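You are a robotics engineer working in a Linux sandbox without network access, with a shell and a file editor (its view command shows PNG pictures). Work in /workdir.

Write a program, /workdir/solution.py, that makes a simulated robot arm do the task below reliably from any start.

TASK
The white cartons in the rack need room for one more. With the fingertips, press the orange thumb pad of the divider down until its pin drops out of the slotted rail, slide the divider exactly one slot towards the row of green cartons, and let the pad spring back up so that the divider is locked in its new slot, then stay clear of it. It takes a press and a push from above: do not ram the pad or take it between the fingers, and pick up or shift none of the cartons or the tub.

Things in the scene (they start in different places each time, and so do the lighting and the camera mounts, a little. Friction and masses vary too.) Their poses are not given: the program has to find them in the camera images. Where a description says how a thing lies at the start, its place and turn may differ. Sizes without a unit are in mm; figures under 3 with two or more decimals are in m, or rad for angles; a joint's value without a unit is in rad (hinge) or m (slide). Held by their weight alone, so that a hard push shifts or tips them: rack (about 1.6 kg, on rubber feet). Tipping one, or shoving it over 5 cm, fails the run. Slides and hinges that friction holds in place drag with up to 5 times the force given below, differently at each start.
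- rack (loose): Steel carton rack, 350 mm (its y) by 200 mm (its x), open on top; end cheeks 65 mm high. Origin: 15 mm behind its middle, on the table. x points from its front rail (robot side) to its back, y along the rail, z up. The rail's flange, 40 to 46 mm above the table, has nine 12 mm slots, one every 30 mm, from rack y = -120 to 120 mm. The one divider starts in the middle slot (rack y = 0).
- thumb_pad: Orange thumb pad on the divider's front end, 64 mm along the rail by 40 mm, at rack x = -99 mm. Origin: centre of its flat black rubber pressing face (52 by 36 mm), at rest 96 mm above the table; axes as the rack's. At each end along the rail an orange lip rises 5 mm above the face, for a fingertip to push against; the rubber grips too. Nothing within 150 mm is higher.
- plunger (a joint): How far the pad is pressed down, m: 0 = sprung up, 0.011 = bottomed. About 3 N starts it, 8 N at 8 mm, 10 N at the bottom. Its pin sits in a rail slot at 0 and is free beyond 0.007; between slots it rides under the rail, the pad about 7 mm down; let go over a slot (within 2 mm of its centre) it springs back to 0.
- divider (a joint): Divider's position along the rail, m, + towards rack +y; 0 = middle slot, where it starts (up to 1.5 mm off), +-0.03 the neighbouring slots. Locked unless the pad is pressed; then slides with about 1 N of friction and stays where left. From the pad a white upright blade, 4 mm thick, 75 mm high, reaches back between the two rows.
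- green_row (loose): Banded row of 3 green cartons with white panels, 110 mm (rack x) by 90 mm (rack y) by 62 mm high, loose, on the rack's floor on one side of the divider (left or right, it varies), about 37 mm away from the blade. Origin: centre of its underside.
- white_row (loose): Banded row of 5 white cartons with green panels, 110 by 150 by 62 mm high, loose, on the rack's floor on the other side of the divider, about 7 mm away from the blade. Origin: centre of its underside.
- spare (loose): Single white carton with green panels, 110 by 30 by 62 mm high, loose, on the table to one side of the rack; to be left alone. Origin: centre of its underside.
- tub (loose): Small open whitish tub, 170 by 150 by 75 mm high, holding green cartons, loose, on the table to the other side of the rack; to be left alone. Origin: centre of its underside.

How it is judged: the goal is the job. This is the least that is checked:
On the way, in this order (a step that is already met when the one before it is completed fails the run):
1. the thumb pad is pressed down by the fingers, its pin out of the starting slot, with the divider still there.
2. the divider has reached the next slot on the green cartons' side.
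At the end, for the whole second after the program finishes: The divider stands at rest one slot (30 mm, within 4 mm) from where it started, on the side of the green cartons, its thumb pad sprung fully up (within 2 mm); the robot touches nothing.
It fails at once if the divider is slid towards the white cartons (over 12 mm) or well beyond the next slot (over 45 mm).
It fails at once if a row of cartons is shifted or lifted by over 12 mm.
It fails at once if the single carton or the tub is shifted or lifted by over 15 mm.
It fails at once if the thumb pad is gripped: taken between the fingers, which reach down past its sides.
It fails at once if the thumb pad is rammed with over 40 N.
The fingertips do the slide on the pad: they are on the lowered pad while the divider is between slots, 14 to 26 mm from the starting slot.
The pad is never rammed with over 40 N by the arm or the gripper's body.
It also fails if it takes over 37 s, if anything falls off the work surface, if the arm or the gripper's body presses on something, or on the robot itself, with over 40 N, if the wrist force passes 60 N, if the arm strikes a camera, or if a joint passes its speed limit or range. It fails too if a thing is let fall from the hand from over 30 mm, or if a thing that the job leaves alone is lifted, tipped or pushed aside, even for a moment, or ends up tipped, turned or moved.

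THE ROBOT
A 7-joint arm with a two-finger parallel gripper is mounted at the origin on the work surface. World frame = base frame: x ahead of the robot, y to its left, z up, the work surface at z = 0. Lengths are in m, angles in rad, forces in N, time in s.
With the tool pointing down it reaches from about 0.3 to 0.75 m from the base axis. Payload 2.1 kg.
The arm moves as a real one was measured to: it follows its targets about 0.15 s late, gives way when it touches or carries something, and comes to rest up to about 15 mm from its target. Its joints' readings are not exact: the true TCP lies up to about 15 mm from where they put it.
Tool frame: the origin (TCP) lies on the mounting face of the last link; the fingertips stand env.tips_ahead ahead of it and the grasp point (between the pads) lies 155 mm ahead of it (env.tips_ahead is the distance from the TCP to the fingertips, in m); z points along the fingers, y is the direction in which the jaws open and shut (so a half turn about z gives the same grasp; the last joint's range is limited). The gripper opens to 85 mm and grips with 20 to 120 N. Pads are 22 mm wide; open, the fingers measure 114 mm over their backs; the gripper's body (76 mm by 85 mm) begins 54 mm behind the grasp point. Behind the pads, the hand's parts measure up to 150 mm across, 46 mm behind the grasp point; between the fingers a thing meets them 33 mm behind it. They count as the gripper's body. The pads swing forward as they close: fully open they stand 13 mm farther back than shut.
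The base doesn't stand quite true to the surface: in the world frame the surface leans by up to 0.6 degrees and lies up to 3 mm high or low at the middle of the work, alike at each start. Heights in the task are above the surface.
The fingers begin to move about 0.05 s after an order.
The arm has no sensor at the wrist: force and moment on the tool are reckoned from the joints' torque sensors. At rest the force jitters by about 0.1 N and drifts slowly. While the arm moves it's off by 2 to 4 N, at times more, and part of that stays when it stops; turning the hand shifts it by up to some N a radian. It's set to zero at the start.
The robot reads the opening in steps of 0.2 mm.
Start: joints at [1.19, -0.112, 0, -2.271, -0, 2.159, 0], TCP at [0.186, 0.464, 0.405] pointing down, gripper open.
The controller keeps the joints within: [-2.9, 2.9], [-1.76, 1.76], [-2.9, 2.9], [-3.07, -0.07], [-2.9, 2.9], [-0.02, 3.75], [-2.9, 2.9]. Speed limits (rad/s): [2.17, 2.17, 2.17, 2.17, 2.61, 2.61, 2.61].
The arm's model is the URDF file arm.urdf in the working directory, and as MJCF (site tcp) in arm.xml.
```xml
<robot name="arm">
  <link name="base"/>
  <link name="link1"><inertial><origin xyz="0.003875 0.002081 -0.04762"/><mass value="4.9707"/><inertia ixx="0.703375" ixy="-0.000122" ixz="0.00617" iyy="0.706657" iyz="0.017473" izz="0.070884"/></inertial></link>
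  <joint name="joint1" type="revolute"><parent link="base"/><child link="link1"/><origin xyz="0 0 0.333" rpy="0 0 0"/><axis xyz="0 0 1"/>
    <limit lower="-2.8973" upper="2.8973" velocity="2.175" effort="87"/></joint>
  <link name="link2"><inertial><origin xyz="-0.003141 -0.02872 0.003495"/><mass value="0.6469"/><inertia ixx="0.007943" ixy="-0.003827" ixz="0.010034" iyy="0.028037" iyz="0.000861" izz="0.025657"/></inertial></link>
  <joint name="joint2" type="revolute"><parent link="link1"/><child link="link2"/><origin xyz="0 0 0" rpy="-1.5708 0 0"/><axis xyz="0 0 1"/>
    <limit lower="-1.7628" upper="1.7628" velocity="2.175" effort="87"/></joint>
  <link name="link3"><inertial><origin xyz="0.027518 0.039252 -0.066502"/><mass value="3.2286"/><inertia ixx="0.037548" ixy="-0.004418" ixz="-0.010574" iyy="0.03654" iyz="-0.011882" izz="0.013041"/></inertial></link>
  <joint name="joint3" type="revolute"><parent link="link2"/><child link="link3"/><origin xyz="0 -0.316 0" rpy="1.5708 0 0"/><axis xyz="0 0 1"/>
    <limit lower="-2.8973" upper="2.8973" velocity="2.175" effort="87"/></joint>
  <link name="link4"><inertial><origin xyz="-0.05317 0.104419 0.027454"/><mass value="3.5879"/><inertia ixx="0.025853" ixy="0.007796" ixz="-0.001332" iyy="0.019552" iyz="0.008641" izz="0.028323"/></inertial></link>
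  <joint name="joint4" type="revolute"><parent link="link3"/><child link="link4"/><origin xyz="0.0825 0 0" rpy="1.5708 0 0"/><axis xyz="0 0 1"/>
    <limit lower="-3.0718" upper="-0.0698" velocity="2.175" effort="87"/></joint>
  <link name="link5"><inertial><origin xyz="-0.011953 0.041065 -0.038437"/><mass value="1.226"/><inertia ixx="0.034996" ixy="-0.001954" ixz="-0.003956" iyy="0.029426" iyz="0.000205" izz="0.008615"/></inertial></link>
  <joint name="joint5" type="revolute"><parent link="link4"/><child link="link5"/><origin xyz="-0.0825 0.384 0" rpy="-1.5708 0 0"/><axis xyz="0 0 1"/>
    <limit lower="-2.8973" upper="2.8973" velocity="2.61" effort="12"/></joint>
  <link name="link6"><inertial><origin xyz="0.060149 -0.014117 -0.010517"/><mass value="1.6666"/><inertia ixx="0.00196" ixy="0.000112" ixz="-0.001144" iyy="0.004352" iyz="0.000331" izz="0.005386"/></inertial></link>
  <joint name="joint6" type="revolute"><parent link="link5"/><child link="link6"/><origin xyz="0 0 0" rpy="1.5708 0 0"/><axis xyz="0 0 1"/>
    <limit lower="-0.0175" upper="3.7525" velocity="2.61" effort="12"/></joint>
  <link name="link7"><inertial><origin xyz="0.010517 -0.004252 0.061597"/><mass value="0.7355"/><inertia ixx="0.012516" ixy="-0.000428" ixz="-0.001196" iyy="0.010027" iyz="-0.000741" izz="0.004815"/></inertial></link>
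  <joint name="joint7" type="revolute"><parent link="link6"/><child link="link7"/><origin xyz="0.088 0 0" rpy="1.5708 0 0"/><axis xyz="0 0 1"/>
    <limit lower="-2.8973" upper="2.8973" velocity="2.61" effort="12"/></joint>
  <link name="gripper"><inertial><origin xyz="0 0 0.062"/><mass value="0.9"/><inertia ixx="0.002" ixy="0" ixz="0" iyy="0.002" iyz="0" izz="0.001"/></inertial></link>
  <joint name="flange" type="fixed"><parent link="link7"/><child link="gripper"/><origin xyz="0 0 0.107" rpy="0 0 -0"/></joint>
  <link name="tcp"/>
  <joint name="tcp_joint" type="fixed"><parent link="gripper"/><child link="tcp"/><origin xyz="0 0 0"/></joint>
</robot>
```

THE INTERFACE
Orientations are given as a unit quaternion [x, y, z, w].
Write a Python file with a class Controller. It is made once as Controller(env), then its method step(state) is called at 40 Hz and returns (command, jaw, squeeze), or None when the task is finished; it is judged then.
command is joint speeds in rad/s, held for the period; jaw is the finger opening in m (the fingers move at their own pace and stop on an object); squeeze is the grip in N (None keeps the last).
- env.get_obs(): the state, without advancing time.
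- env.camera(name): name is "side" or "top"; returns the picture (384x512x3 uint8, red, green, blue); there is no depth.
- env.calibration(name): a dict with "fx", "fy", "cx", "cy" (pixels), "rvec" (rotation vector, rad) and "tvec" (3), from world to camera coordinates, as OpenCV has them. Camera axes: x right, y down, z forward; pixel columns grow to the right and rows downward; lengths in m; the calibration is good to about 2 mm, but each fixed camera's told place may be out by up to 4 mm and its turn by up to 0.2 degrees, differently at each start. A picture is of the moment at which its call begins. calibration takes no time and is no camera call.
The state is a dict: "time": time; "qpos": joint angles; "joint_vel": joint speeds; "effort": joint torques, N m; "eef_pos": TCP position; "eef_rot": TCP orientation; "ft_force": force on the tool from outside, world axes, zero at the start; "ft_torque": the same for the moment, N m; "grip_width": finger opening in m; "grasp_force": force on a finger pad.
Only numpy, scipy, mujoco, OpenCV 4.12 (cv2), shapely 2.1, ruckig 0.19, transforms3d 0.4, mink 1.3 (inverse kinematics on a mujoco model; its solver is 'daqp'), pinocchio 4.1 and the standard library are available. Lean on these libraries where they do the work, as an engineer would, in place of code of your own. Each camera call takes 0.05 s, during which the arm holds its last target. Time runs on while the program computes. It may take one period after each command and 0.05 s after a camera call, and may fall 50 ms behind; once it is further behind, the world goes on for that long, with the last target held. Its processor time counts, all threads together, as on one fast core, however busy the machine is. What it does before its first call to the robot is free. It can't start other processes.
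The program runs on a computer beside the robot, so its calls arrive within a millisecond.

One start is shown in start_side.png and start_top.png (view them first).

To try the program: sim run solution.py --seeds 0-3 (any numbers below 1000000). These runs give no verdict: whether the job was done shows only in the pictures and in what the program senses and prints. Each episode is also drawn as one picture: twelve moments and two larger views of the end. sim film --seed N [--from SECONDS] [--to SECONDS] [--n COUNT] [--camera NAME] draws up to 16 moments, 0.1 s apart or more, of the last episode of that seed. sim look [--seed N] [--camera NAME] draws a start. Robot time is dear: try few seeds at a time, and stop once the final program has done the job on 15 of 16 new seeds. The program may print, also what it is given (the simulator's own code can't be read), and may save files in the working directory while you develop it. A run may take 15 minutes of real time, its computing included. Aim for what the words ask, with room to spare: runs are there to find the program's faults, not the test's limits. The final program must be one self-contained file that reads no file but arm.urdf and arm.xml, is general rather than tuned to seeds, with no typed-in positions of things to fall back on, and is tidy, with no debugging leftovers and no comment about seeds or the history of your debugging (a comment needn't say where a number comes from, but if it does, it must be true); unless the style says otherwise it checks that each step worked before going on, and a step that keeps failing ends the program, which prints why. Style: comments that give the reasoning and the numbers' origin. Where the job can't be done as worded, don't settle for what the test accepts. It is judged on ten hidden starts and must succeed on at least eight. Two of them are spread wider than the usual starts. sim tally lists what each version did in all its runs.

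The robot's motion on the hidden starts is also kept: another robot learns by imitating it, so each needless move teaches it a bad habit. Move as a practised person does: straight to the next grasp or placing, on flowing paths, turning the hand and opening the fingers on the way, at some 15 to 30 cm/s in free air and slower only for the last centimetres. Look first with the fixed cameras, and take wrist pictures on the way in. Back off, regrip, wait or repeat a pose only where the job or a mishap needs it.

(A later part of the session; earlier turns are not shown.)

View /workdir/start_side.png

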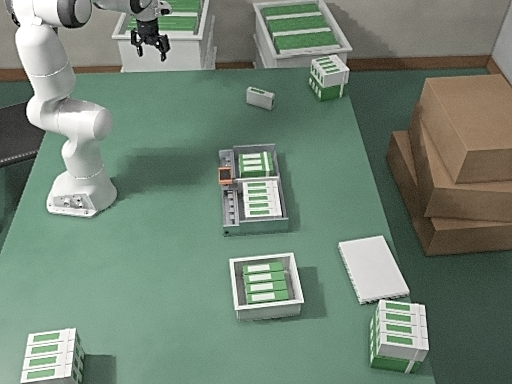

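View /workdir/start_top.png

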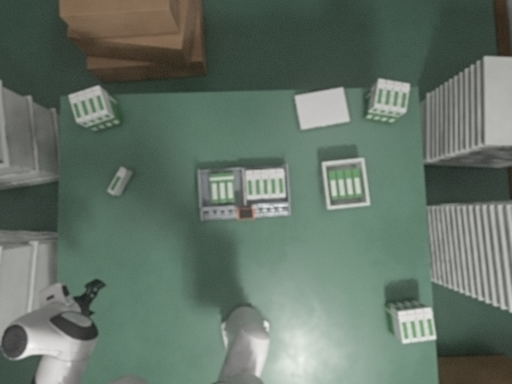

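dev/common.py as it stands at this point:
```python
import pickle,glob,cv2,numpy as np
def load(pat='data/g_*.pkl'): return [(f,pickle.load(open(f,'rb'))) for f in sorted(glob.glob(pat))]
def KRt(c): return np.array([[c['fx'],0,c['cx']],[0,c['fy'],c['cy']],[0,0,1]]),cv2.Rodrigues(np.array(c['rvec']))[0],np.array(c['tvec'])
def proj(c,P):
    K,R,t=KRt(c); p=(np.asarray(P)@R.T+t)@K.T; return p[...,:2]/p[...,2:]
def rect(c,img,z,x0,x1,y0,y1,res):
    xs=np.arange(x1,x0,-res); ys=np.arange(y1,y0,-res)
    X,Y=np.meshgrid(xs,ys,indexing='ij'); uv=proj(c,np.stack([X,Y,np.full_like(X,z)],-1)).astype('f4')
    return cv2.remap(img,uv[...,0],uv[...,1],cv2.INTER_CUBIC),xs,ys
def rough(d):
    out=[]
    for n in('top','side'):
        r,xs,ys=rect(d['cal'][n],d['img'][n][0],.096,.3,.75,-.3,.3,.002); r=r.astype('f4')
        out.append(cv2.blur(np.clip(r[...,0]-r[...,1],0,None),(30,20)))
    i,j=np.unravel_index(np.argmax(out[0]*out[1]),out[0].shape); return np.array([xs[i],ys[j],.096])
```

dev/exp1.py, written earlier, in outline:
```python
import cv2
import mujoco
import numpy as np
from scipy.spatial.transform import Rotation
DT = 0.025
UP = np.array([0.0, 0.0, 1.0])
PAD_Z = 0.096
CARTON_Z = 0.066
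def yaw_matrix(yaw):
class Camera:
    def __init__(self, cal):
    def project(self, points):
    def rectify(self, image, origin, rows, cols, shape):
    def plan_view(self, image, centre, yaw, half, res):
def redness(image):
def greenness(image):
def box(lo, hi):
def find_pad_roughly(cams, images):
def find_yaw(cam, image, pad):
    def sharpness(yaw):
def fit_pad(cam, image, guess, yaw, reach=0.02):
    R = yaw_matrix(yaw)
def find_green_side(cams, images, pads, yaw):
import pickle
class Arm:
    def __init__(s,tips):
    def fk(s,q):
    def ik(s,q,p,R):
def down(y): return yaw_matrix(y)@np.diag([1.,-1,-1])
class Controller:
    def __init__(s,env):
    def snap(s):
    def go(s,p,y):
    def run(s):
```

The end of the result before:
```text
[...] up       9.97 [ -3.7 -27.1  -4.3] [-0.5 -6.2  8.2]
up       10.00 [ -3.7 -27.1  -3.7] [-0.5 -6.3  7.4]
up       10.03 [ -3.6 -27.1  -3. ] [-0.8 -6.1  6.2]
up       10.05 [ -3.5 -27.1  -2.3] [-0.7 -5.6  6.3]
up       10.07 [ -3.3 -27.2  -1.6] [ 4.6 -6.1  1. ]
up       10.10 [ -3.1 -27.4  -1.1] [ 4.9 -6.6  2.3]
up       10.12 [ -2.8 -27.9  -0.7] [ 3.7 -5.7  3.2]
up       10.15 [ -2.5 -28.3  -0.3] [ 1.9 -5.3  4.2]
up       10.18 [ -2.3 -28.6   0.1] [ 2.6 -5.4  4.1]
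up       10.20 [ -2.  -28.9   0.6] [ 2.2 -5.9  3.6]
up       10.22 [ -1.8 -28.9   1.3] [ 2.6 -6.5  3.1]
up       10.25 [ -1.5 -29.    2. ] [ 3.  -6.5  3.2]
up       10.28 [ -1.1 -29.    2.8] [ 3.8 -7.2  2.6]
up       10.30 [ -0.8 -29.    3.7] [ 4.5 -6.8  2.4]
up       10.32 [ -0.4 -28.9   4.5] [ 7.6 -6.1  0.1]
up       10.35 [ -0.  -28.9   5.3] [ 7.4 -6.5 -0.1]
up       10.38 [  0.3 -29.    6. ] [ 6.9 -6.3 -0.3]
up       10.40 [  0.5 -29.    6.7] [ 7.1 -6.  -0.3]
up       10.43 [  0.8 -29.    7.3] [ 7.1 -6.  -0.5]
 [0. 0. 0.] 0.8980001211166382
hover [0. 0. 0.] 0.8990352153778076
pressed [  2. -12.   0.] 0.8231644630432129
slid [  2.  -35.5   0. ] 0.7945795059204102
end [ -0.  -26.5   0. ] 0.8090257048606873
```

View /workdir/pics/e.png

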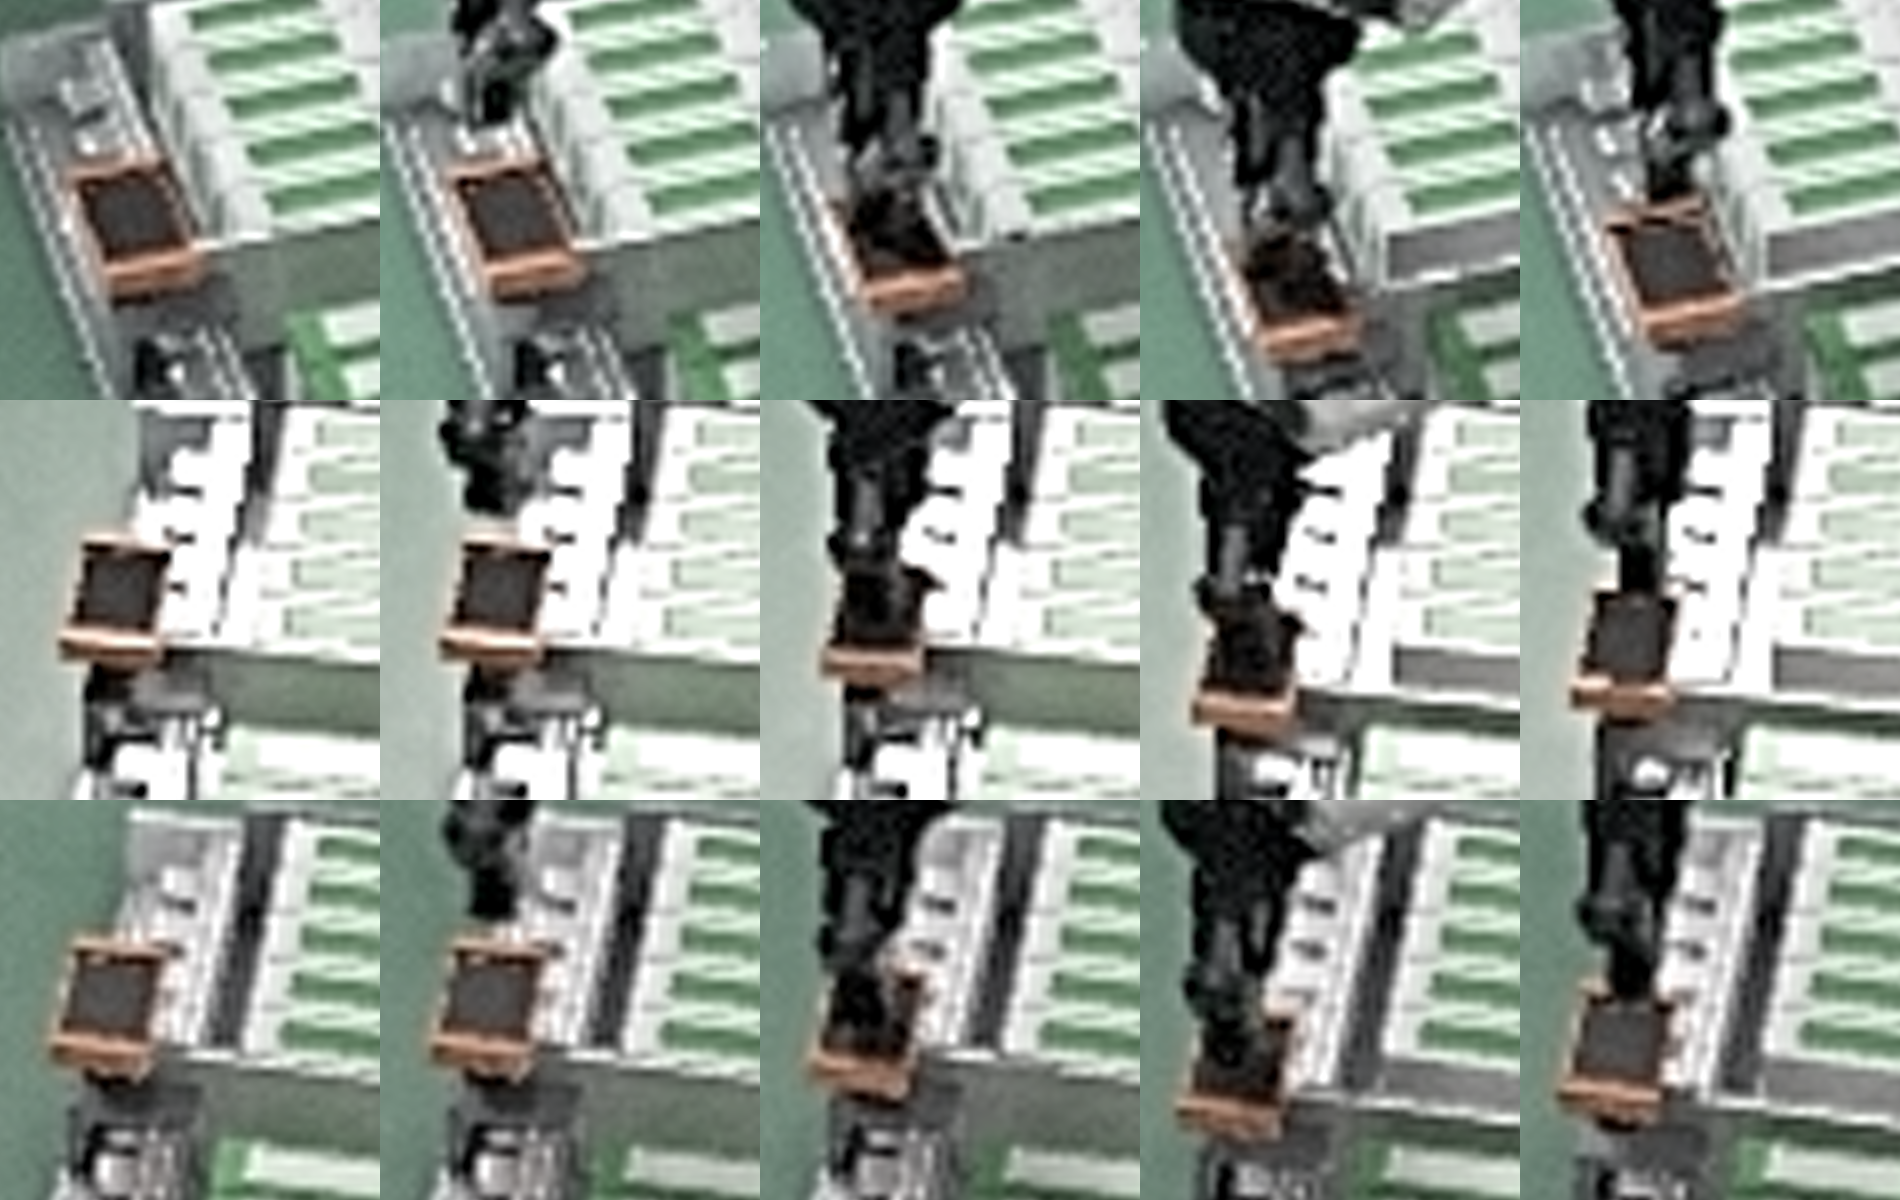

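```bash
cd /workdir; cat > dev/fit.py <<'E'
import sys; sys.path.insert(0,'dev')
from common import load
from exp1 import *
np.set_printoptions(precision=1,suppress=True,linewidth=200)
A=Arm(.1734); S=[]; Z=4; W,H0,H1=30,40,12
for f,d in load('data/e_*.pkl'):
    cam=Camera(d['cal']['side']); P=[x for x in d['pics'] if x[0]=='side']; bg=P[0][3]
    for n,ph,o,im in P[2:6]:
        p,R,_=A.fk(o['qpos']); uv=cam.project(p); o0=np.round(uv).astype(int)-[W,H0]
        cr=lambda a:cv2.resize(a[o0[1]:o0[1]+H0+H1,o0[0]:o0[0]+2*W].astype('f4'),None,fx=Z,fy=Z)
        g,b=cr(im[...,1]),cr(bg[...,1])
        L=np.clip((b-g)/np.maximum(b-25,30),0,1)*2-1
        L*=np.clip((b-40)/50,0,1)
        S.append((f,cam,p,R,o0,L,cr(im)))
def parts(t):
    a,c,b1,z1,b2,z2,z3,c2,r,z4,b3=t
    out=[box((-.011,-a,-.04),(.011,a,0))]
    out.append(np.vstack([box((-c,-b1,-z1),(c,b1,-z1)),box((-c,-b2,-z2),(c,b2,-z2)),box((-c,-b2,-z3),(c,b2,-z3))]))
    out.append(box((-c2,-b3,-z3),(c2,b3,-.06)))
    an=np.linspace(0,2*np.pi,12,endpoint=False)
    out.append(np.array([[r*np.cos(x),r*np.sin(x),z] for x in an for z in(-z4,-.1734)]))
    return out
M=20
def sil(t,s):
    f,cam,p,R,o0,L,im=s; m=np.zeros((L.shape[0]-2*M,L.shape[1]-2*M),'f4')
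    for q in parts(t):
        uv=(cam.project(p+q@R.T)-o0+.5)*Z-.5-M
        cv2.fillConvexPoly(m,cv2.convexHull(np.round(uv).astype('i4')),1)
    return m
def sc(t,s):
    m=sil(t,s); r=cv2.matchTemplate(s[5],m,cv2.TM_CCORR)
    cs=np.cumsum(np.maximum(s[5],0).sum(1)); r=r+np.r_[0,cs][:2*M+1,None]
    i,j=np.unravel_index(r.argmax(),r.shape); return r.max(),(j-M,i-M),m
t=np.array([.0075,.0135,.02,.04,.062,.08,.11,.0195,.038,.11,.04]); F=lambda t:sum(sc(t,s)[0] for s in S); best=F(t)
for step in(.004,.002,.001):
  for it in range(4):
    for k in range(1,len(t)):
        for sg in(1,-1):
            u=t.copy(); u[k]+=sg*step; v=F(u)
            if v>best: best,t=v,u
print(t*1e3); T=[]
for s in S:
    v,(dx,dy),m=sc(t,s); im=s[6].astype('u1')[...,::-1].copy(); print(s[0],dx/Z*3.2,dy/Z*3.2,(s[5][M+dy:,M+dx:][:m.shape[0],:m.shape[1]]*m).sum()/m.sum())
    im=cv2.resize(im,None,fx=2,fy=2)
    for c in cv2.findContours(m.astype('u1'),0,1)[0]: cv2.polylines(im,[(c+[M+dx,M+dy])*2],True,(0,0,255))
    T.append(im)
cv2.imwrite('pics/e.png',np.vstack([np.hstack(T[i:i+4]) for i in range(0,12,4)]))
E
python3 dev/fit.py
```

View /workdir/pics/e.png

```text
[  7.5   7.5  18.   34.   60.   78.   94.   16.5  34.  122.   17. ]
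data/e_16045.pkl -2.4000000000000004 4.0 0.7097318
data/e_16045.pkl -2.4000000000000004 0.8 0.6039465
data/e_16045.pkl -1.6 0.8 0.5031252
data/e_16045.pkl -1.6 0.8 0.5486773
data/e_31547.pkl -3.2 -1.6 0.79516166
data/e_31547.pkl -1.6 -4.0 0.7810683
data/e_31547.pkl -2.4000000000000004 -4.0 0.67617387
data/e_31547.pkl -3.2 -4.0 0.57543135
data/e_99759.pkl -6.4 0.0 0.7729529
data/e_99759.pkl -4.800000000000001 -2.4000000000000004 0.701705
data/e_99759.pkl -7.2 -1.6 0.70926434
data/e_99759.pkl -8.0 -1.6 0.6438125
```

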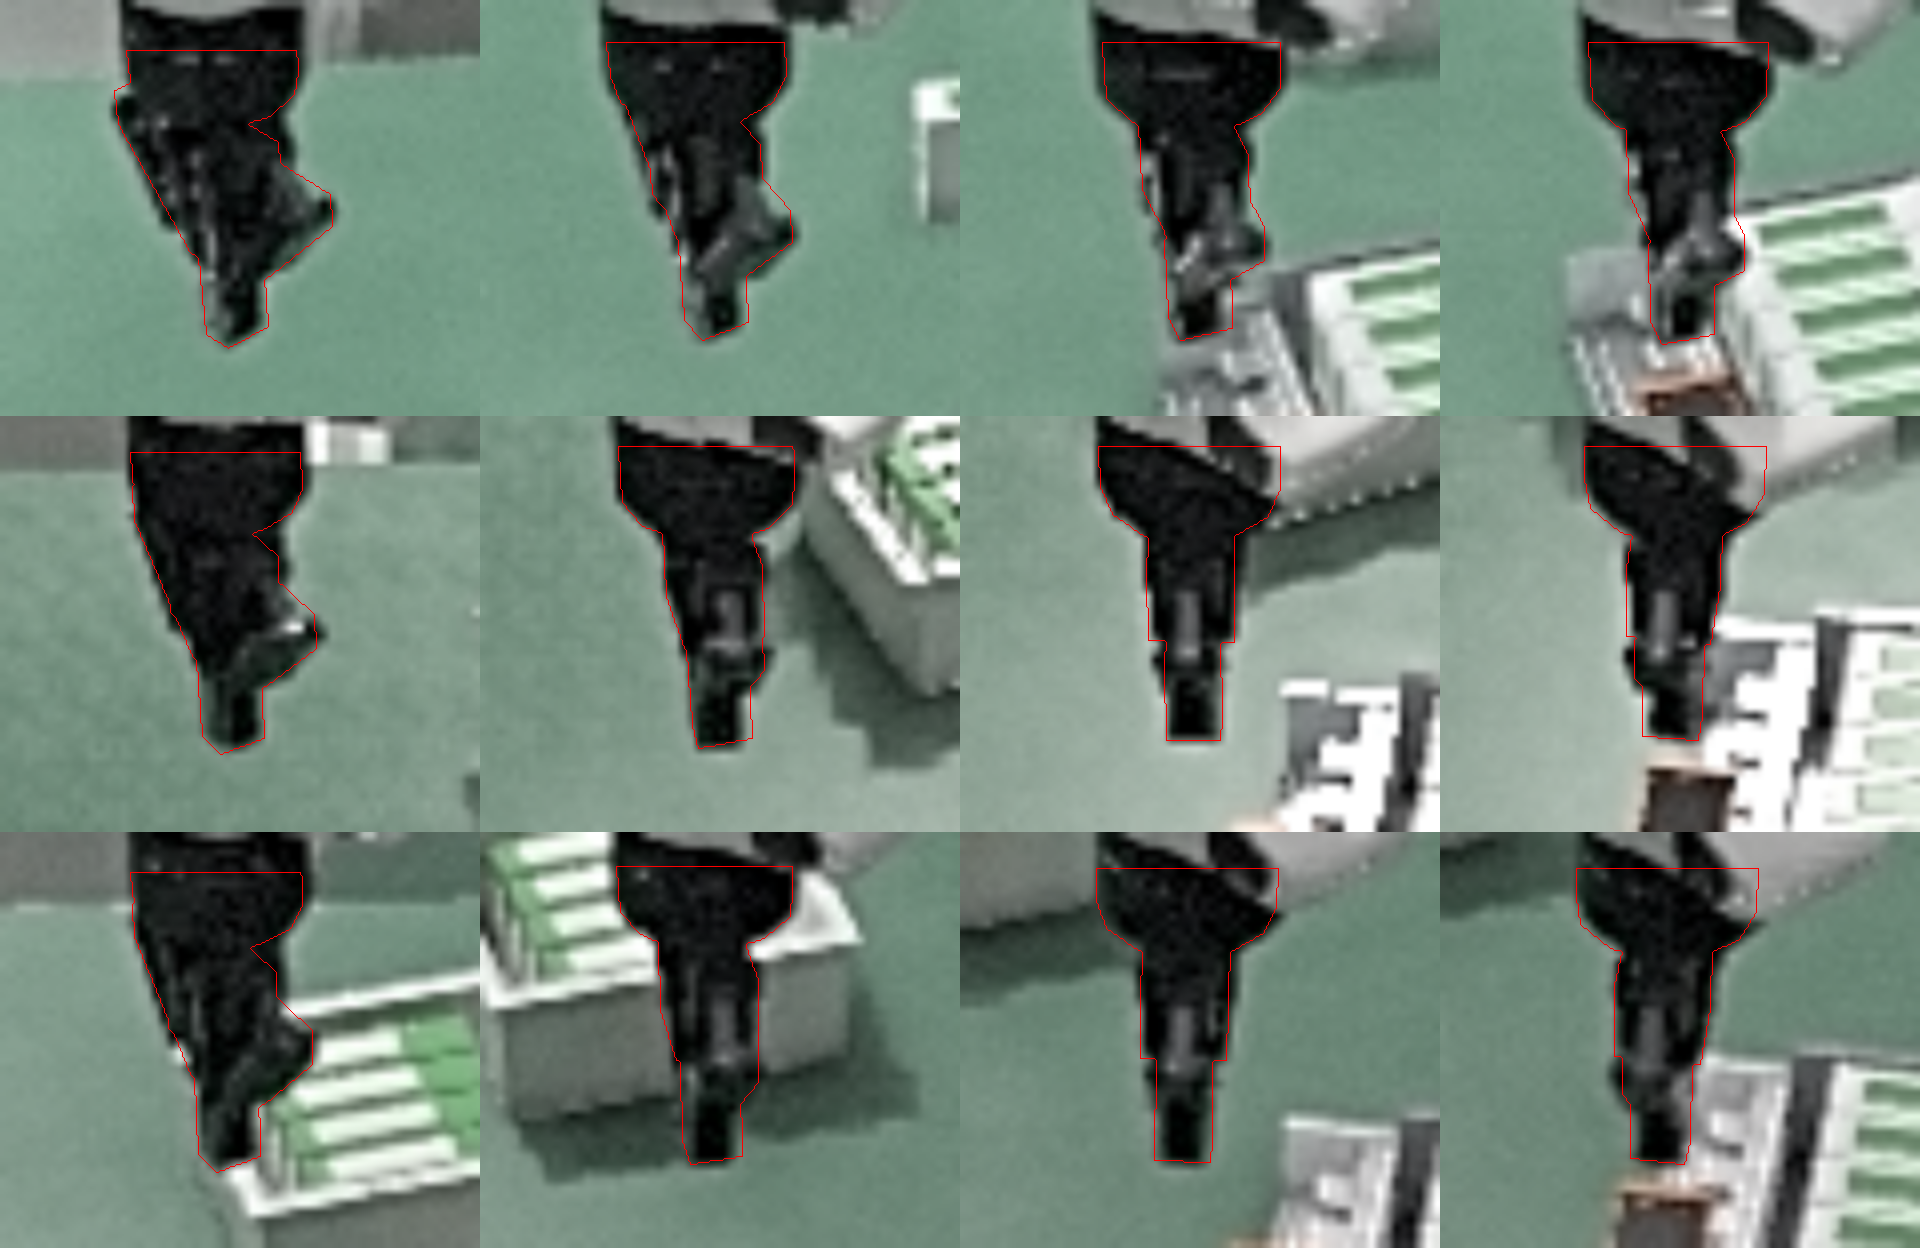

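```bash
cd /workdir; cat > solution.py <<'E'
"""Move the carton rack's divider one slot towards the green cartons.

The fixed cameras give the thumb pad's place, the rack's turn and the green side. The hand shuts
on its way there, and one side picture on the way in lines the fingertips up with the pad. They
press it to the bottom by force, drag it one slot by the rubber's grip and rise. The pad following
them up shows that the pin is in a slot; a last picture shows which slot.

Units are m, rad, N and s. Figures marked "task" are from the task's description, those marked
"measured" from trial runs.
"""
import cv2
import mink
import mujoco
import numpy as np
import ruckig
from scipy.spatial.transform import Rotation

cv2.setNumThreads(1)  # all threads' time is charged, so more of them gain nothing

DT = 0.025
UP = np.array([0.0, 0.0, 1.0])

# The rack (task).
PAD_Z = 0.096        # height of the pad's face at rest
PAD_STROKE = 0.011   # the pad bottoms here, at 10 N
PAD_RIDING = 0.007   # the pad stays this far down while the pin is under the rail
SLOT_PITCH = 0.030
CARTON_TOP = 0.066   # 62 mm cartons, plus an allowance for the rack's floor

# The arm's response.
LAG = 0.15           # task
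PATH_GAIN = 3.0      # 1/s; with LAG this gives a damping ratio of 0.75
SPEED_GAIN = 0.8     # hurries the target through the joints' stiction (10 to 20 mm, measured)
JOINT_SPEED = 1.5    # cap on commands, well under the lowest limit of 2.17 rad/s

# Motion.
TRAVEL_SPEED = 0.28
TOUCH_SPEED = 0.035  # LAG times this is half the pad's stroke, so the spring cushions the landing
SLIDE_SPEED = 0.04
MISPLACE = 0.018     # the fingertips may be 15 mm, and the table 3 mm, from where told (task)
CLEAR_HEIGHT = 0.075  # from here up the hand hides none of the pad from the side camera

# Forces, each counted from the reading just before the touch, since the estimate drifts.
TOUCH_FORCE = 2.2    # the pad gives way at 3 N (task); noise in motion is about 0.5 N (measured)
BOTTOM_FORCE = 12.0  # more than the spring alone can push back with
HOLD_FORCE = 14.0    # keeps the pad bottomed, and grips well beyond the 5 N worst drag
JAM_FORCE = 12.0     # sideways: worst drag plus the estimate's worst error (4 N), and a margin
SQUEEZE = 30.0       # the fingers only lean on each other

ATTEMPTS = 3         # a further attempt takes about 6 s of the 37 s allowed


class Failure(Exception):
    """The job cannot go on."""


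class Mishap(Exception):
    """An attempt went wrong; the hand should rise and look again."""


def yaw_matrix(yaw):
    return Rotation.from_euler("z", yaw).as_matrix()


def level(vector):
    return vector * [1.0, 1.0, 0.0]


def smoothstep(x):
    x = np.clip(x, 0.0, 1.0)
    return x * x * (3 - 2 * x)


def box(half_x, ys, zs):
    """Corners of a box that is centred in x."""
    return np.array([[x, y, z] for x in (-half_x, half_x) for y in ys for z in zs])


def peak(score):
    """Row and column of a score map's maximum."""
    return np.array(np.unravel_index(np.argmax(score), score.shape))


def fill_hull(canvas, pixels, value):
    cv2.fillConvexPoly(canvas, cv2.convexHull(np.round(pixels).astype(np.int32)), value)


# ---------------------------------------------------------------------------------- seeing

# The pad in its own frame, in painting order, with 1 for orange: body, black face, two lips.
# Sizes are the task's, but for the body's thickness, which is judged from pictures.
PAD_PARTS = [(box(0.020, (-0.032, 0.032), (-0.010, 0.0)), 1),
             (box(0.018, (-0.026, 0.026), (0.0,)), 0),
             (box(0.020, (-0.032, -0.026), (0.0, 0.005)), 1),
             (box(0.020, (0.026, 0.032), (0.0, 0.005)), 1)]

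# The shut hand as convex parts, in tool axes from the fingertips: pads, linkage, palm and
# barrel. Sizes were fitted to its outline in side pictures.
HAND_PARTS = [box(0.011, (-0.0075, 0.0075), (-0.040, 0.0)),
              np.vstack([box(0.0075, (-0.018, 0.018), (-0.034,)),
                         box(0.0075, (-0.060, 0.060), (-0.094, -0.078))]),
              box(0.0165, (-0.017, 0.017), (-0.094, -0.060)),
              np.array([[0.034 * np.cos(a), 0.034 * np.sin(a), z]
                        for a in np.arange(12) * np.pi / 6 for z in (-0.173, -0.122)])]

MIN_PAD_MATCH = 0.55   # correlation; the real pad scores 0.75 to 0.95 (measured)
MIN_HAND_MATCH = 0.25  # mean evidence inside the outline; the real hand scores over 0.5 (measured)


def redness(image):
    """High on orange; near zero on grey, white, black and green, however they are lit."""
    return np.maximum(image[..., 0] - image[..., 1], 0)


def greenness(image):
    return image[..., 1] - (image[..., 0] + image[..., 2]) / 2


class Camera:
    """A fixed pinhole camera, with the picture it took before the arm moved."""

    def __init__(self, env, name):
        self.env, self.name = env, name
        cal = env.calibration(name)
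        self.K = np.array([[cal["fx"], 0, cal["cx"]], [0, cal["fy"], cal["cy"]], [0, 0, 1.0]])
        self.R = Rotation.from_rotvec(np.array(cal["rvec"], float)).as_matrix()
        self.t = np.array(cal["tvec"], float)
        self.eye = -self.R.T @ self.t
        self.first = self.picture()

    def picture(self):
        return self.env.camera(self.name).astype(np.float32)

    def project(self, points):
        p = (points @ self.R.T + self.t) @ self.K.T
        return p[..., :2] / p[..., 2:]

    def plan_view(self, image, centre, yaw, half, res):
        """The picture resampled on the level plane through centre, out to half (x, y) each way.

        The row number grows along the turned x axis and the column number along y.
        """
        ex, ey, _ = res * yaw_matrix(yaw).T
        rows, cols = (round(h / res) for h in half)
        corner = centre - rows * ex - cols * ey
        warp = self.K @ np.column_stack([self.R @ ey, self.R @ ex, self.R @ corner + self.t])
        return cv2.warpPerspective(image, warp, (2 * cols + 1, 2 * rows + 1),
                                   flags=cv2.INTER_LINEAR | cv2.WARP_INVERSE_MAP)


def find_orange_spot(cameras):
    """The pad to about 2 cm: the strongest small orange patch at its height within arm's reach."""
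    centre, half, res = np.array([0.525, 0.0, PAD_Z]), np.array([0.26, 0.48]), 0.004
    score = 0.0
    for cam in cameras:
        red = cam.plan_view(redness(cam.first), centre, 0.0, half, res)
        # A pad-sized mean less a wider one, so that large brown things do not count.
        score = score + cv2.blur(red, (17, 13)) - cv2.blur(red, (41, 41))
    return centre + np.append(peak(score) * res - half, 0.0)


def find_rack_yaw(cameras, pad):
    """The turn at which the rack's and cartons' edges run along a plan view's rows and columns.

    Edges fix it only to a quarter turn; the rail facing the robot (task) settles the rest.
    """
    def sharpness(yaw):
        middle = pad + yaw_matrix(yaw) @ [0.084, 0.0, CARTON_TOP - PAD_Z]
        total = 0.0
        for cam in cameras:
            view = cam.plan_view(cam.first, middle, yaw, (0.12, 0.195), 0.003)
            profiles = [cv2.reduce(view, axis, cv2.REDUCE_AVG).squeeze() for axis in (0, 1)]
            total += np.log(sum(np.sum(np.diff(p, axis=0) ** 2) for p in profiles))
        return total

    coarse = max(np.radians(np.arange(-44, 45, 2)), key=sharpness)
    return max(coarse + np.radians(np.arange(-1.5, 1.6, 0.25)), key=sharpness)


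def fit_pad(cam, image, guess, yaw, reach=0.025):
    """Centre of the pad's face, at guess's height and within reach of it; None if not seen."""
    half, res = np.array([0.032, 0.060]), 0.0005
    rack = yaw_matrix(yaw)
    eye = rack.T @ (cam.eye - guess)
    model = np.zeros(2 * np.round(half / res).astype(int) + 1, np.float32)
    for corners, orange in PAD_PARTS:
        xy, z = corners[:, :2], corners[:, 2:]
        seen_at = xy + (xy - eye[:2]) * z / (eye[2] - z)  # along the sight line, onto the plane
        fill_hull(model, (seen_at + half)[:, ::-1] / res, orange)
    model = cv2.GaussianBlur(model, (0, 0), 0.004 / res)  # a pixel covers 3 to 4 mm
    view = cam.plan_view(redness(image), guess, yaw, half + reach, res)
    score = cv2.matchTemplate(view, model, cv2.TM_CCOEFF_NORMED)
    if score.max() < MIN_PAD_MATCH:
        return None
    return guess + rack @ np.append(peak(score) * res - reach, 0.0)


def find_green_side(cameras, pad, yaw):
    """+1 if the green row lies towards rack +y, -1 if towards -y.

    Both rows are striped in front, so compare their plain rear ends, some 140 mm behind the pad
    (measured) and 50 to 120 mm to either side, which the green row covers (task).
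    """
    rear = pad + yaw_matrix(yaw) @ [0.14, 0.0, CARTON_TOP - PAD_Z]
    contrast = 0.0
    for cam in cameras:
        green = cam.plan_view(greenness(cam.first), rear, yaw, (0.016, 0.12), 0.002)
        contrast += green[:, -35:].mean() - green[:, :35].mean()
    if abs(contrast) < 8:  # usually 25 to 50 (measured)
        raise Failure("cannot tell the green row from the white one")
    return float(np.sign(contrast))


def find_hand_offset(cam, image, tip, rotation):
    """Seen fingertips less told ones, across the camera's line of sight; None if not seen."""
    zoom, margin = 3, 27                 # searches 9 pixels, or nearly 30 mm, each way
    size = np.array([64, 56])            # pixels: the hand up to its barrel, and the margin
    corner = cam.project(tip) - [32, 42]

    def crop(picture):
        warp = np.column_stack([zoom * np.eye(2), -zoom * corner])
        return cv2.warpAffine(picture[..., 1], warp, tuple(zoom * size))

    # Evidence from +1 (turned as black as the hand, about 25) to -1 (unchanged), faded out
    # where the scene was dark already.
    now, before = crop(image), crop(cam.first)
    evidence = 2 * np.clip((before - now) / np.maximum(before - 25, 30), 0, 1) - 1
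    evidence *= np.clip((before - 40) / 50, 0, 1)

    outline = np.zeros(zoom * size[::-1] - 2 * margin, np.float32)
    for part in HAND_PARTS:
        fill_hull(outline, (cam.project(tip + part @ rotation.T) - corner) * zoom - margin, 1)
    inside = cv2.matchTemplate(evidence, outline, cv2.TM_CCORR)
    # The outline is cut off at the top. Credit the black above the cut, or the fit would gain
    # by climbing to the hand's wider parts.
    above = np.append(0, np.cumsum(np.maximum(evidence, 0).sum(axis=1)))[:len(inside), None]
    row, col = peak(inside + above)
    if inside[row, col] < MIN_HAND_MATCH * outline.sum():
        return None
    pixels = (np.array([col, row]) - margin) / zoom
    depth = (cam.R @ tip + cam.t)[2]
    return cam.R.T @ np.append(pixels * depth / np.diag(cam.K)[:2], 0.0)


# ---------------------------------------------------------------------------------- moving

def speed_profile(length, start_speed, end_speed):
    """Distance covered at the end of each period of a jerk-limited move."""
    move = ruckig.InputParameter(1)
    move.current_position, move.current_velocity = [0.0], [start_speed]
    move.target_position, move.target_velocity = [length], [end_speed]
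    move.max_velocity, move.max_acceleration, move.max_jerk = [TRAVEL_SPEED], [0.5], [2.5]
    trajectory = ruckig.Trajectory(1)
    ruckig.Ruckig(1).calculate(move, trajectory)
    return np.array([trajectory.at_time(t)[0][0]
                     for t in np.arange(DT, trajectory.duration + DT, DT)])


def arch(start, end, end_speed):
    """Points, a period apart, on a parabola that sets off level and arrives straight down."""
    corner = level(end) + UP * max(start[2], end[2])
    t = np.linspace(0, 1, 200)[:, None]
    curve = (1 - t) ** 2 * start + 2 * t * (1 - t) * corner + t ** 2 * end
    arc = np.append(0, np.cumsum(np.linalg.norm(np.diff(curve, axis=0), axis=1)))
    covered = speed_profile(arc[-1], 0.0, end_speed)
    points = np.column_stack([np.interp(covered, arc, axis) for axis in curve.T])
    return points - UP * np.maximum(covered - arc[-1], 0)[:, None]


class Arm:
    """Reads the fingertips' state, and turns wishes for them into joint speeds.

    The arm's target is the sum of all commands so far; it is mirrored here. Stiction leaves the
    arm well short of it, so both ways of steering close a loop on the joints' readings.
    """

    def __init__(self, tips_ahead, state):
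        self.tips_ahead = tips_ahead
        model = mujoco.MjModel.from_xml_path("arm.xml")
        self.measured = mink.Configuration(model)
        self.commanded = mink.Configuration(model, np.array(state["qpos"]))
        self.pose_task = mink.FrameTask("tcp", "site", position_cost=1.0, orientation_cost=0.3)
        # The seventh freedom is spent on keeping the upper arm unrolled, as at the start.
        self.roll_task = mink.PostureTask(model, cost=[0, 0, 0.05, 0, 0, 0, 0])
        self.roll_task.set_target(self.commanded.q)
        self.limits = [mink.ConfigurationLimit(model, min_distance_from_limits=0.05),
                       mink.VelocityLimit(model, {model.joint(j).name: JOINT_SPEED
                                                  for j in range(model.njnt)})]
        self.time = state["time"]
        self.read(state)
        self.target = self.tip.copy()
        self.yaw = np.arctan2(self.rotation[1, 0], self.rotation[0, 0])
        self.begin_path()

    def read(self, state):
        self.elapsed, self.time = state["time"] - self.time, state["time"]
        self.rotation = Rotation.from_quat(state["eef_rot"]).as_matrix()
        lever = self.tips_ahead * self.rotation[:, 2]
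        self.tip = state["eef_pos"] + lever
        self.measured.update(np.array(state["qpos"]))
        twist = self.measured.get_frame_jacobian("tcp", "site") @ state["joint_vel"]  # tool axes
        self.velocity = self.rotation @ twist[:3] + np.cross(self.rotation @ twist[3:], lever)
        self.force = np.array(state["ft_force"])
        self.opening = state["grip_width"]

    def shift_target(self, velocity):
        """Joint speeds that move the fingertips' target at velocity, the hand pointing down."""
        self.target = self.target + velocity * DT
        down = mink.SO3.from_matrix(yaw_matrix(self.yaw) @ np.diag([1.0, -1.0, -1.0]))
        self.pose_task.set_target(
            mink.SE3.from_rotation_and_translation(down, self.target + self.tips_ahead * UP))
        speeds = mink.solve_ik(self.commanded, [self.pose_task, self.roll_task], DT, "daqp",
                               damping=1e-6, limits=self.limits)
        self.commanded.integrate_inplace(speeds, DT)
        return speeds

    def begin_path(self):
        """Start a path from here, ahead of the fingertips by as much as they lag at this speed."""
        self.expected = self.tip.copy()
        self.waypoint = self.tip + LAG * self.velocity

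    def follow(self, point):
        """In free air: go on to a path's next point, making up any error beyond the usual lag."""
        self.expected += (self.waypoint - self.expected) * (1 - np.exp(-self.elapsed / LAG))
        velocity = (point - self.waypoint) / DT + PATH_GAIN * (self.expected - self.tip)
        self.waypoint = point
        return self.shift_target(velocity)

    def urge(self, direction, speed):
        """On the pad: the target velocity that brings the fingertips to speed along direction."""
        return direction * (speed + SPEED_GAIN * (speed - self.velocity @ direction))


# ---------------------------------------------------------------------------------- the job

class Controller:
    """Each stage of the job is a generator that yields one period's joint speeds at a time."""

    def __init__(self, env):
        self.env = env
        self.arm = Arm(env.tips_ahead, env.get_obs())
        self.job = self.run()

    def step(self, state):
        self.arm.read(state)
        try:
            return next(self.job), 0.0, SQUEEZE
        except StopIteration:
            print("Done: the divider is locked one slot towards the green cartons.")
        except Failure as why:
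            print(f"Stopped: {why}.")
        return None

    def run(self):
        self.survey()
        moved, sunk = 0.0, 0.0  # the divider's travel so far, and how far the pad is stuck down
        for _ in range(ATTEMPTS):
            try:
                yield from self.approach(self.along * moved - UP * sunk)
                touch = yield from self.touch_down()
                yield from self.press(touch, PAD_STROKE - sunk)
                yield from self.slide(touch, SLOT_PITCH - moved)
                problem = None
            except Mishap as why:
                problem = str(why)
            if self.on_pad:
                sunk = 0.0 if (yield from self.release()) else PAD_RIDING
            yield from self.rise()
            moved = self.measure_travel(sunk)
            # A pad that is up is in some slot, so the picture need only tell which.
            if not sunk and abs(moved - SLOT_PITCH) < SLOT_PITCH / 4:
                return
            print(f"Not there yet: {problem or 'the pin missed its slot'}; "
                  f"the divider has moved {1000 * moved:.0f} mm.")
        raise Failure(f"the divider is not locked in the next slot after {ATTEMPTS} attempts")

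    def survey(self):
        """Find the pad, the rack's turn and the way to slide."""
        self.side, top = Camera(self.env, "side"), Camera(self.env, "top")
        cameras = (self.side, top)
        spot = find_orange_spot(cameras)
        self.rack_yaw = find_rack_yaw(cameras, spot)
        from_side, from_top = (fit_pad(cam, cam.first, spot, self.rack_yaw) for cam in cameras)
        if from_side is None and from_top is None:
            raise Failure("neither camera shows the thumb pad")
        # The two differ by their calibration errors. The top view is the truer; the side view
        # is kept because the hand and the moved pad are later seen with the same error.
        self.pad = from_side if from_top is None else from_top
        self.pad_from_side = from_top if from_side is None else from_side
        green = find_green_side(cameras, self.pad, self.rack_yaw)
        self.along = green * yaw_matrix(self.rack_yaw)[:, 1]

    def sight_hand(self):
        """How far to shift the aim so that the side camera sees the fingertips meet the pad."""
        arm = self.arm
        if arm.opening > 0.005:
            raise Mishap("the fingers have not shut")
        offset = find_hand_offset(self.side, self.side.picture(), arm.tip, arm.rotation)
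        if offset is None:
            print("The hand was not seen; aiming by the joints' readings alone.")
            return np.zeros(3)
        shift = self.pad_from_side - offset - self.pad
        sight = (self.pad - self.side.eye) / np.linalg.norm(self.pad - self.side.eye)
        return shift - sight * (shift @ sight)  # one camera says nothing along its line of sight

    def approach(self, pad_moved):
        """Sweep to just above the pad, turning the jaws into line with the rail on the way."""
        arm = self.arm
        self.on_pad = False
        pad = self.pad + pad_moved
        start_yaw = arm.yaw
        arm.begin_path()
        points = arch(arm.waypoint, pad + UP * MISPLACE, TOUCH_SPEED)
        shift, blended = None, np.zeros(3)
        for k, point in enumerate(points):
            # Look while the hand is still clear of the pad, with a second left to correct in.
            if shift is None and arm.tip[2] < pad[2] + CLEAR_HEIGHT + 0.015:
                shift, sighted = self.sight_hand(), k
            if shift is not None:
                blended = shift * smoothstep((k + 1 - sighted) / (len(points) - sighted))
            arm.yaw = start_yaw + (self.rack_yaw - start_yaw) * smoothstep(k / (0.85 * len(points)))
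            yield arm.follow(point + blended)
        self.aim = pad + blended

    def touch_down(self):
        """Carry on down until the pad is felt; returns where the fingertips met it."""
        arm = self.arm
        history = []
        while arm.waypoint[2] > self.aim[2] - MISPLACE - 0.010:
            history.append(arm.force)
            self.zero = np.median(history[-12:], axis=0)  # a median ignores the touch itself
            if min(f[2] for f in history[-2:]) - self.zero[2] > TOUCH_FORCE:
                self.on_pad = True
                return arm.tip.copy()
            yield arm.follow(arm.waypoint - UP * TOUCH_SPEED * DT)
        raise Mishap("the fingertips did not meet the pad")

    def load(self):
        return self.arm.force - self.zero

    def bear_down(self):
        """Target velocity that brings the press to HOLD_FORCE.

        Against the bottomed pad the arm gives about 1 mm per 1.5 N (measured), so 4 mm/s per N
        settles in about the arm's own lag.
        """
        return -UP * np.clip(0.004 * (HOLD_FORCE - self.load()[2]), -0.04, 0.045)

    def press(self, touch, stroke):
        """Press the pad to the bottom, which frees the pin with 4 mm to spare."""
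        arm = self.arm
        deadline = arm.time + 3.0
        while self.load()[2] < BOTTOM_FORCE:
            if arm.time > deadline or touch[2] - arm.tip[2] > PAD_STROKE + 0.008:
                raise Mishap("the fingertips slipped off the pad")
            yield arm.shift_target(self.bear_down())
        if touch[2] - arm.tip[2] < stroke - 0.005:
            raise Mishap("the pad did not go down")

    def slide(self, touch, distance):
        """Drag the pad along the rail. The rubber does not slip, so the joints tell its travel."""
        arm = self.arm
        began = arm.time
        while True:
            left = distance - (arm.tip - touch) @ self.along
            # The slot takes the pin within 2 mm and the start may be 1.5 mm off (task).
            if abs(left) < 0.0004 and abs(arm.velocity @ self.along) < 0.004:
                return
            if abs(self.load() @ self.along) > JAM_FORCE or arm.time > began + 3.5:
                raise Mishap("the divider did not slide freely")
            if arm.tip[2] < touch[2] - PAD_STROKE - 0.008:
                raise Mishap("the fingertips slipped off the pad")
            top_speed = SLIDE_SPEED * smoothstep((arm.time + DT - began) / 0.2)
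            speed = np.clip(4.0 * left, -top_speed, top_speed)  # eases in without overshoot
            yield arm.shift_target(arm.urge(self.along, speed) + self.bear_down())

    def release(self):
        """Let the pad up gently; returns whether it followed the fingertips into a slot.

        From the bottom a pad whose pin is under the rail rises only 4 mm. One that is in a slot
        still pushes with about 4 N between 7 and 10 mm, and has been left behind by 13.5 mm.
        """
        arm = self.arm
        began, bottom = arm.time, arm.tip[2]
        late, free = [], []
        while len(free) < 4:
            if arm.time > began + 3.0:
                raise Failure("the hand does not rise from the pad")
            risen = arm.tip[2] - bottom
            if 0.007 < risen < 0.010:
                late.append(arm.force[2])
            elif risen > 0.0135:
                free.append(arm.force[2])
            speed = TOUCH_SPEED * smoothstep((arm.time + DT - began) / 0.15)
            yield arm.shift_target(arm.urge(UP, speed))
        return bool(late) and np.mean(late) - np.mean(free) > 1.5

    def rise(self):
        """Go straight up, clear of the pad, and come to rest."""
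        arm = self.arm
        arm.begin_path()
        start = arm.waypoint
        height = max(self.pad[2] + CLEAR_HEIGHT - start[2], 0.01)
        for covered in speed_profile(height, arm.velocity[2], 0.0):
            yield arm.follow(start + UP * covered)
        for _ in range(round(LAG / DT)):
            yield np.zeros(7)

    def measure_travel(self, sunk):
        """The divider's travel towards the green row, as the side camera sees it."""
        guess = self.pad_from_side + self.along * SLOT_PITCH / 2 - UP * sunk
        pad = fit_pad(self.side, self.side.picture(), guess, self.rack_yaw, reach=0.035)
        if pad is None:
            raise Failure("the side camera does not show where the pad is now")
        return (pad - self.pad_from_side) @ self.along
E
cat > dev/logger.py <<'E'

import pickle as _pk, time as _t
_Base=Controller
class _Env:
    def __init__(s,e): s.e=e; s.tips_ahead=e.tips_ahead; s.pics=[]
    def get_obs(s): return s.e.get_obs()
    def calibration(s,n): return s.e.calibration(n)
    def camera(s,n):
        o=s.e.get_obs(); im=s.e.camera(n); s.pics.append((n,o,im)); return im
class Controller(_Base):
    def __init__(s,env):
        s.log=[]; s.notes={}; super().__init__(_Env(env))
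    def sight_hand(s):
        r=super().sight_hand(); print('shift',np.round(r*1e3,1)); return r
    def measure_travel(s,sunk):
        r=super().measure_travel(sunk); print('travel %.1f sunk %.0f'%(r*1e3,sunk*1e3)); return r
    def step(s,st):
        t=_t.process_time(); r=super().step(st); t=_t.process_time()-t
        g=s.job.gi_yieldfrom; ph=g.gi_code.co_name if g else '-'
        s.log.append((ph,st,s.arm.tip.copy(),s.arm.velocity.copy(),s.arm.target.copy(),None if r is None else r[0],t))
        if r is None:
            cal={n:s.env.calibration(n) for n in('top','side')}
            key=abs(hash(tuple(np.round(cal['side']['tvec'],6))))%100000
            print('key',key,'pad',np.round(s.pad,3),'yaw %.1f'%np.degrees(s.rack_yaw),'along',np.round(s.along,2))
            _pk.dump(dict(cal=cal,log=s.log,pics=s.env.pics,pad=s.pad,aim=s.aim,yaw=s.rack_yaw,along=s.along),open('data/r_%05d.pkl'%key,'wb'))
        return r
E
cat > dev/trace.py <<'E'
import sys,pickle,numpy as np
np.set_printoptions(precision=1,suppress=True,linewidth=200,floatmode='fixed')
d=pickle.load(open('data/r_%05d.pkl'%int(sys.argv[1]),'rb')); u=d['along']; y=d['yaw']
R=np.column_stack([[np.cos(y),np.sin(y),0],u,[0,0,1]]); n=int(sys.argv[2]); t0=float(sys.argv[3])
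for k,(ph,st,tip,v,tg,c,t) in enumerate(d['log']):
    if (k%n==0 and st['time']>t0) or t>.02: print(ph.ljust(10),'%.2f'%st['time'],(tip-d['aim'])@R*1e3,'v',v@R*1e3,'tg',(tg-tip)@R*1e3,'F',st['ft_force']@R,'%.0fms'%(t*1e3))
E
cat solution.py dev/logger.py > dev/logged.py; sim run dev/logged.py --seeds 2-4
```

```text
seed 2: ran (8.75 s)
  peaks (forces smoothed over 0.04 s; joint_speed as a share of its limit): {'wrist_N': 18.79, 'joint_speed': 0.3}
  printed:
    shift [ 0.  -1.5 -1.6]
    travel 31.5 sunk 0
    Done: the divider is locked one slot towards the green cartons.
    key 31547 pad [0.515 0.023 0.096] yaw -10.2 along [-0.18 -0.98 -0.  ]
seed 3: ran (9.32 s)
  peaks (forces smoothed over 0.04 s; joint_speed as a share of its limit): {'wrist_N': 19.48, 'joint_speed': 0.31}
  printed:
    shift [ 1.8 -0.3 -0.2]
    travel 29.5 sunk 0
    Done: the divider is locked one slot towards the green cartons.
    key 27356 pad [0.494 0.008 0.096] yaw 2.0 along [ 0.03 -1.   -0.  ]
seed 4: ran (8.97 s)
  peaks (forces smoothed over 0.04 s; joint_speed as a share of its limit): {'wrist_N': 18.41, 'joint_speed': 0.27}
  printed:
    shift [ 7.7 -0.   0.5]
    travel 29.0 sunk 0
    Done: the divider is locked one slot towards the green cartons.
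    key 83228 pad [0.569 0.13  0.096] yaw -10.8 along [-0.19 -0.98 -0.  ]
seed 2 drawn, picture: /workdir/pics/film_22_2.png
seed 3 drawn, picture: /workdir/pics/film_22_3.png
seed 4 drawn, picture: /workdir/pics/film_22_4.png
3 run
```

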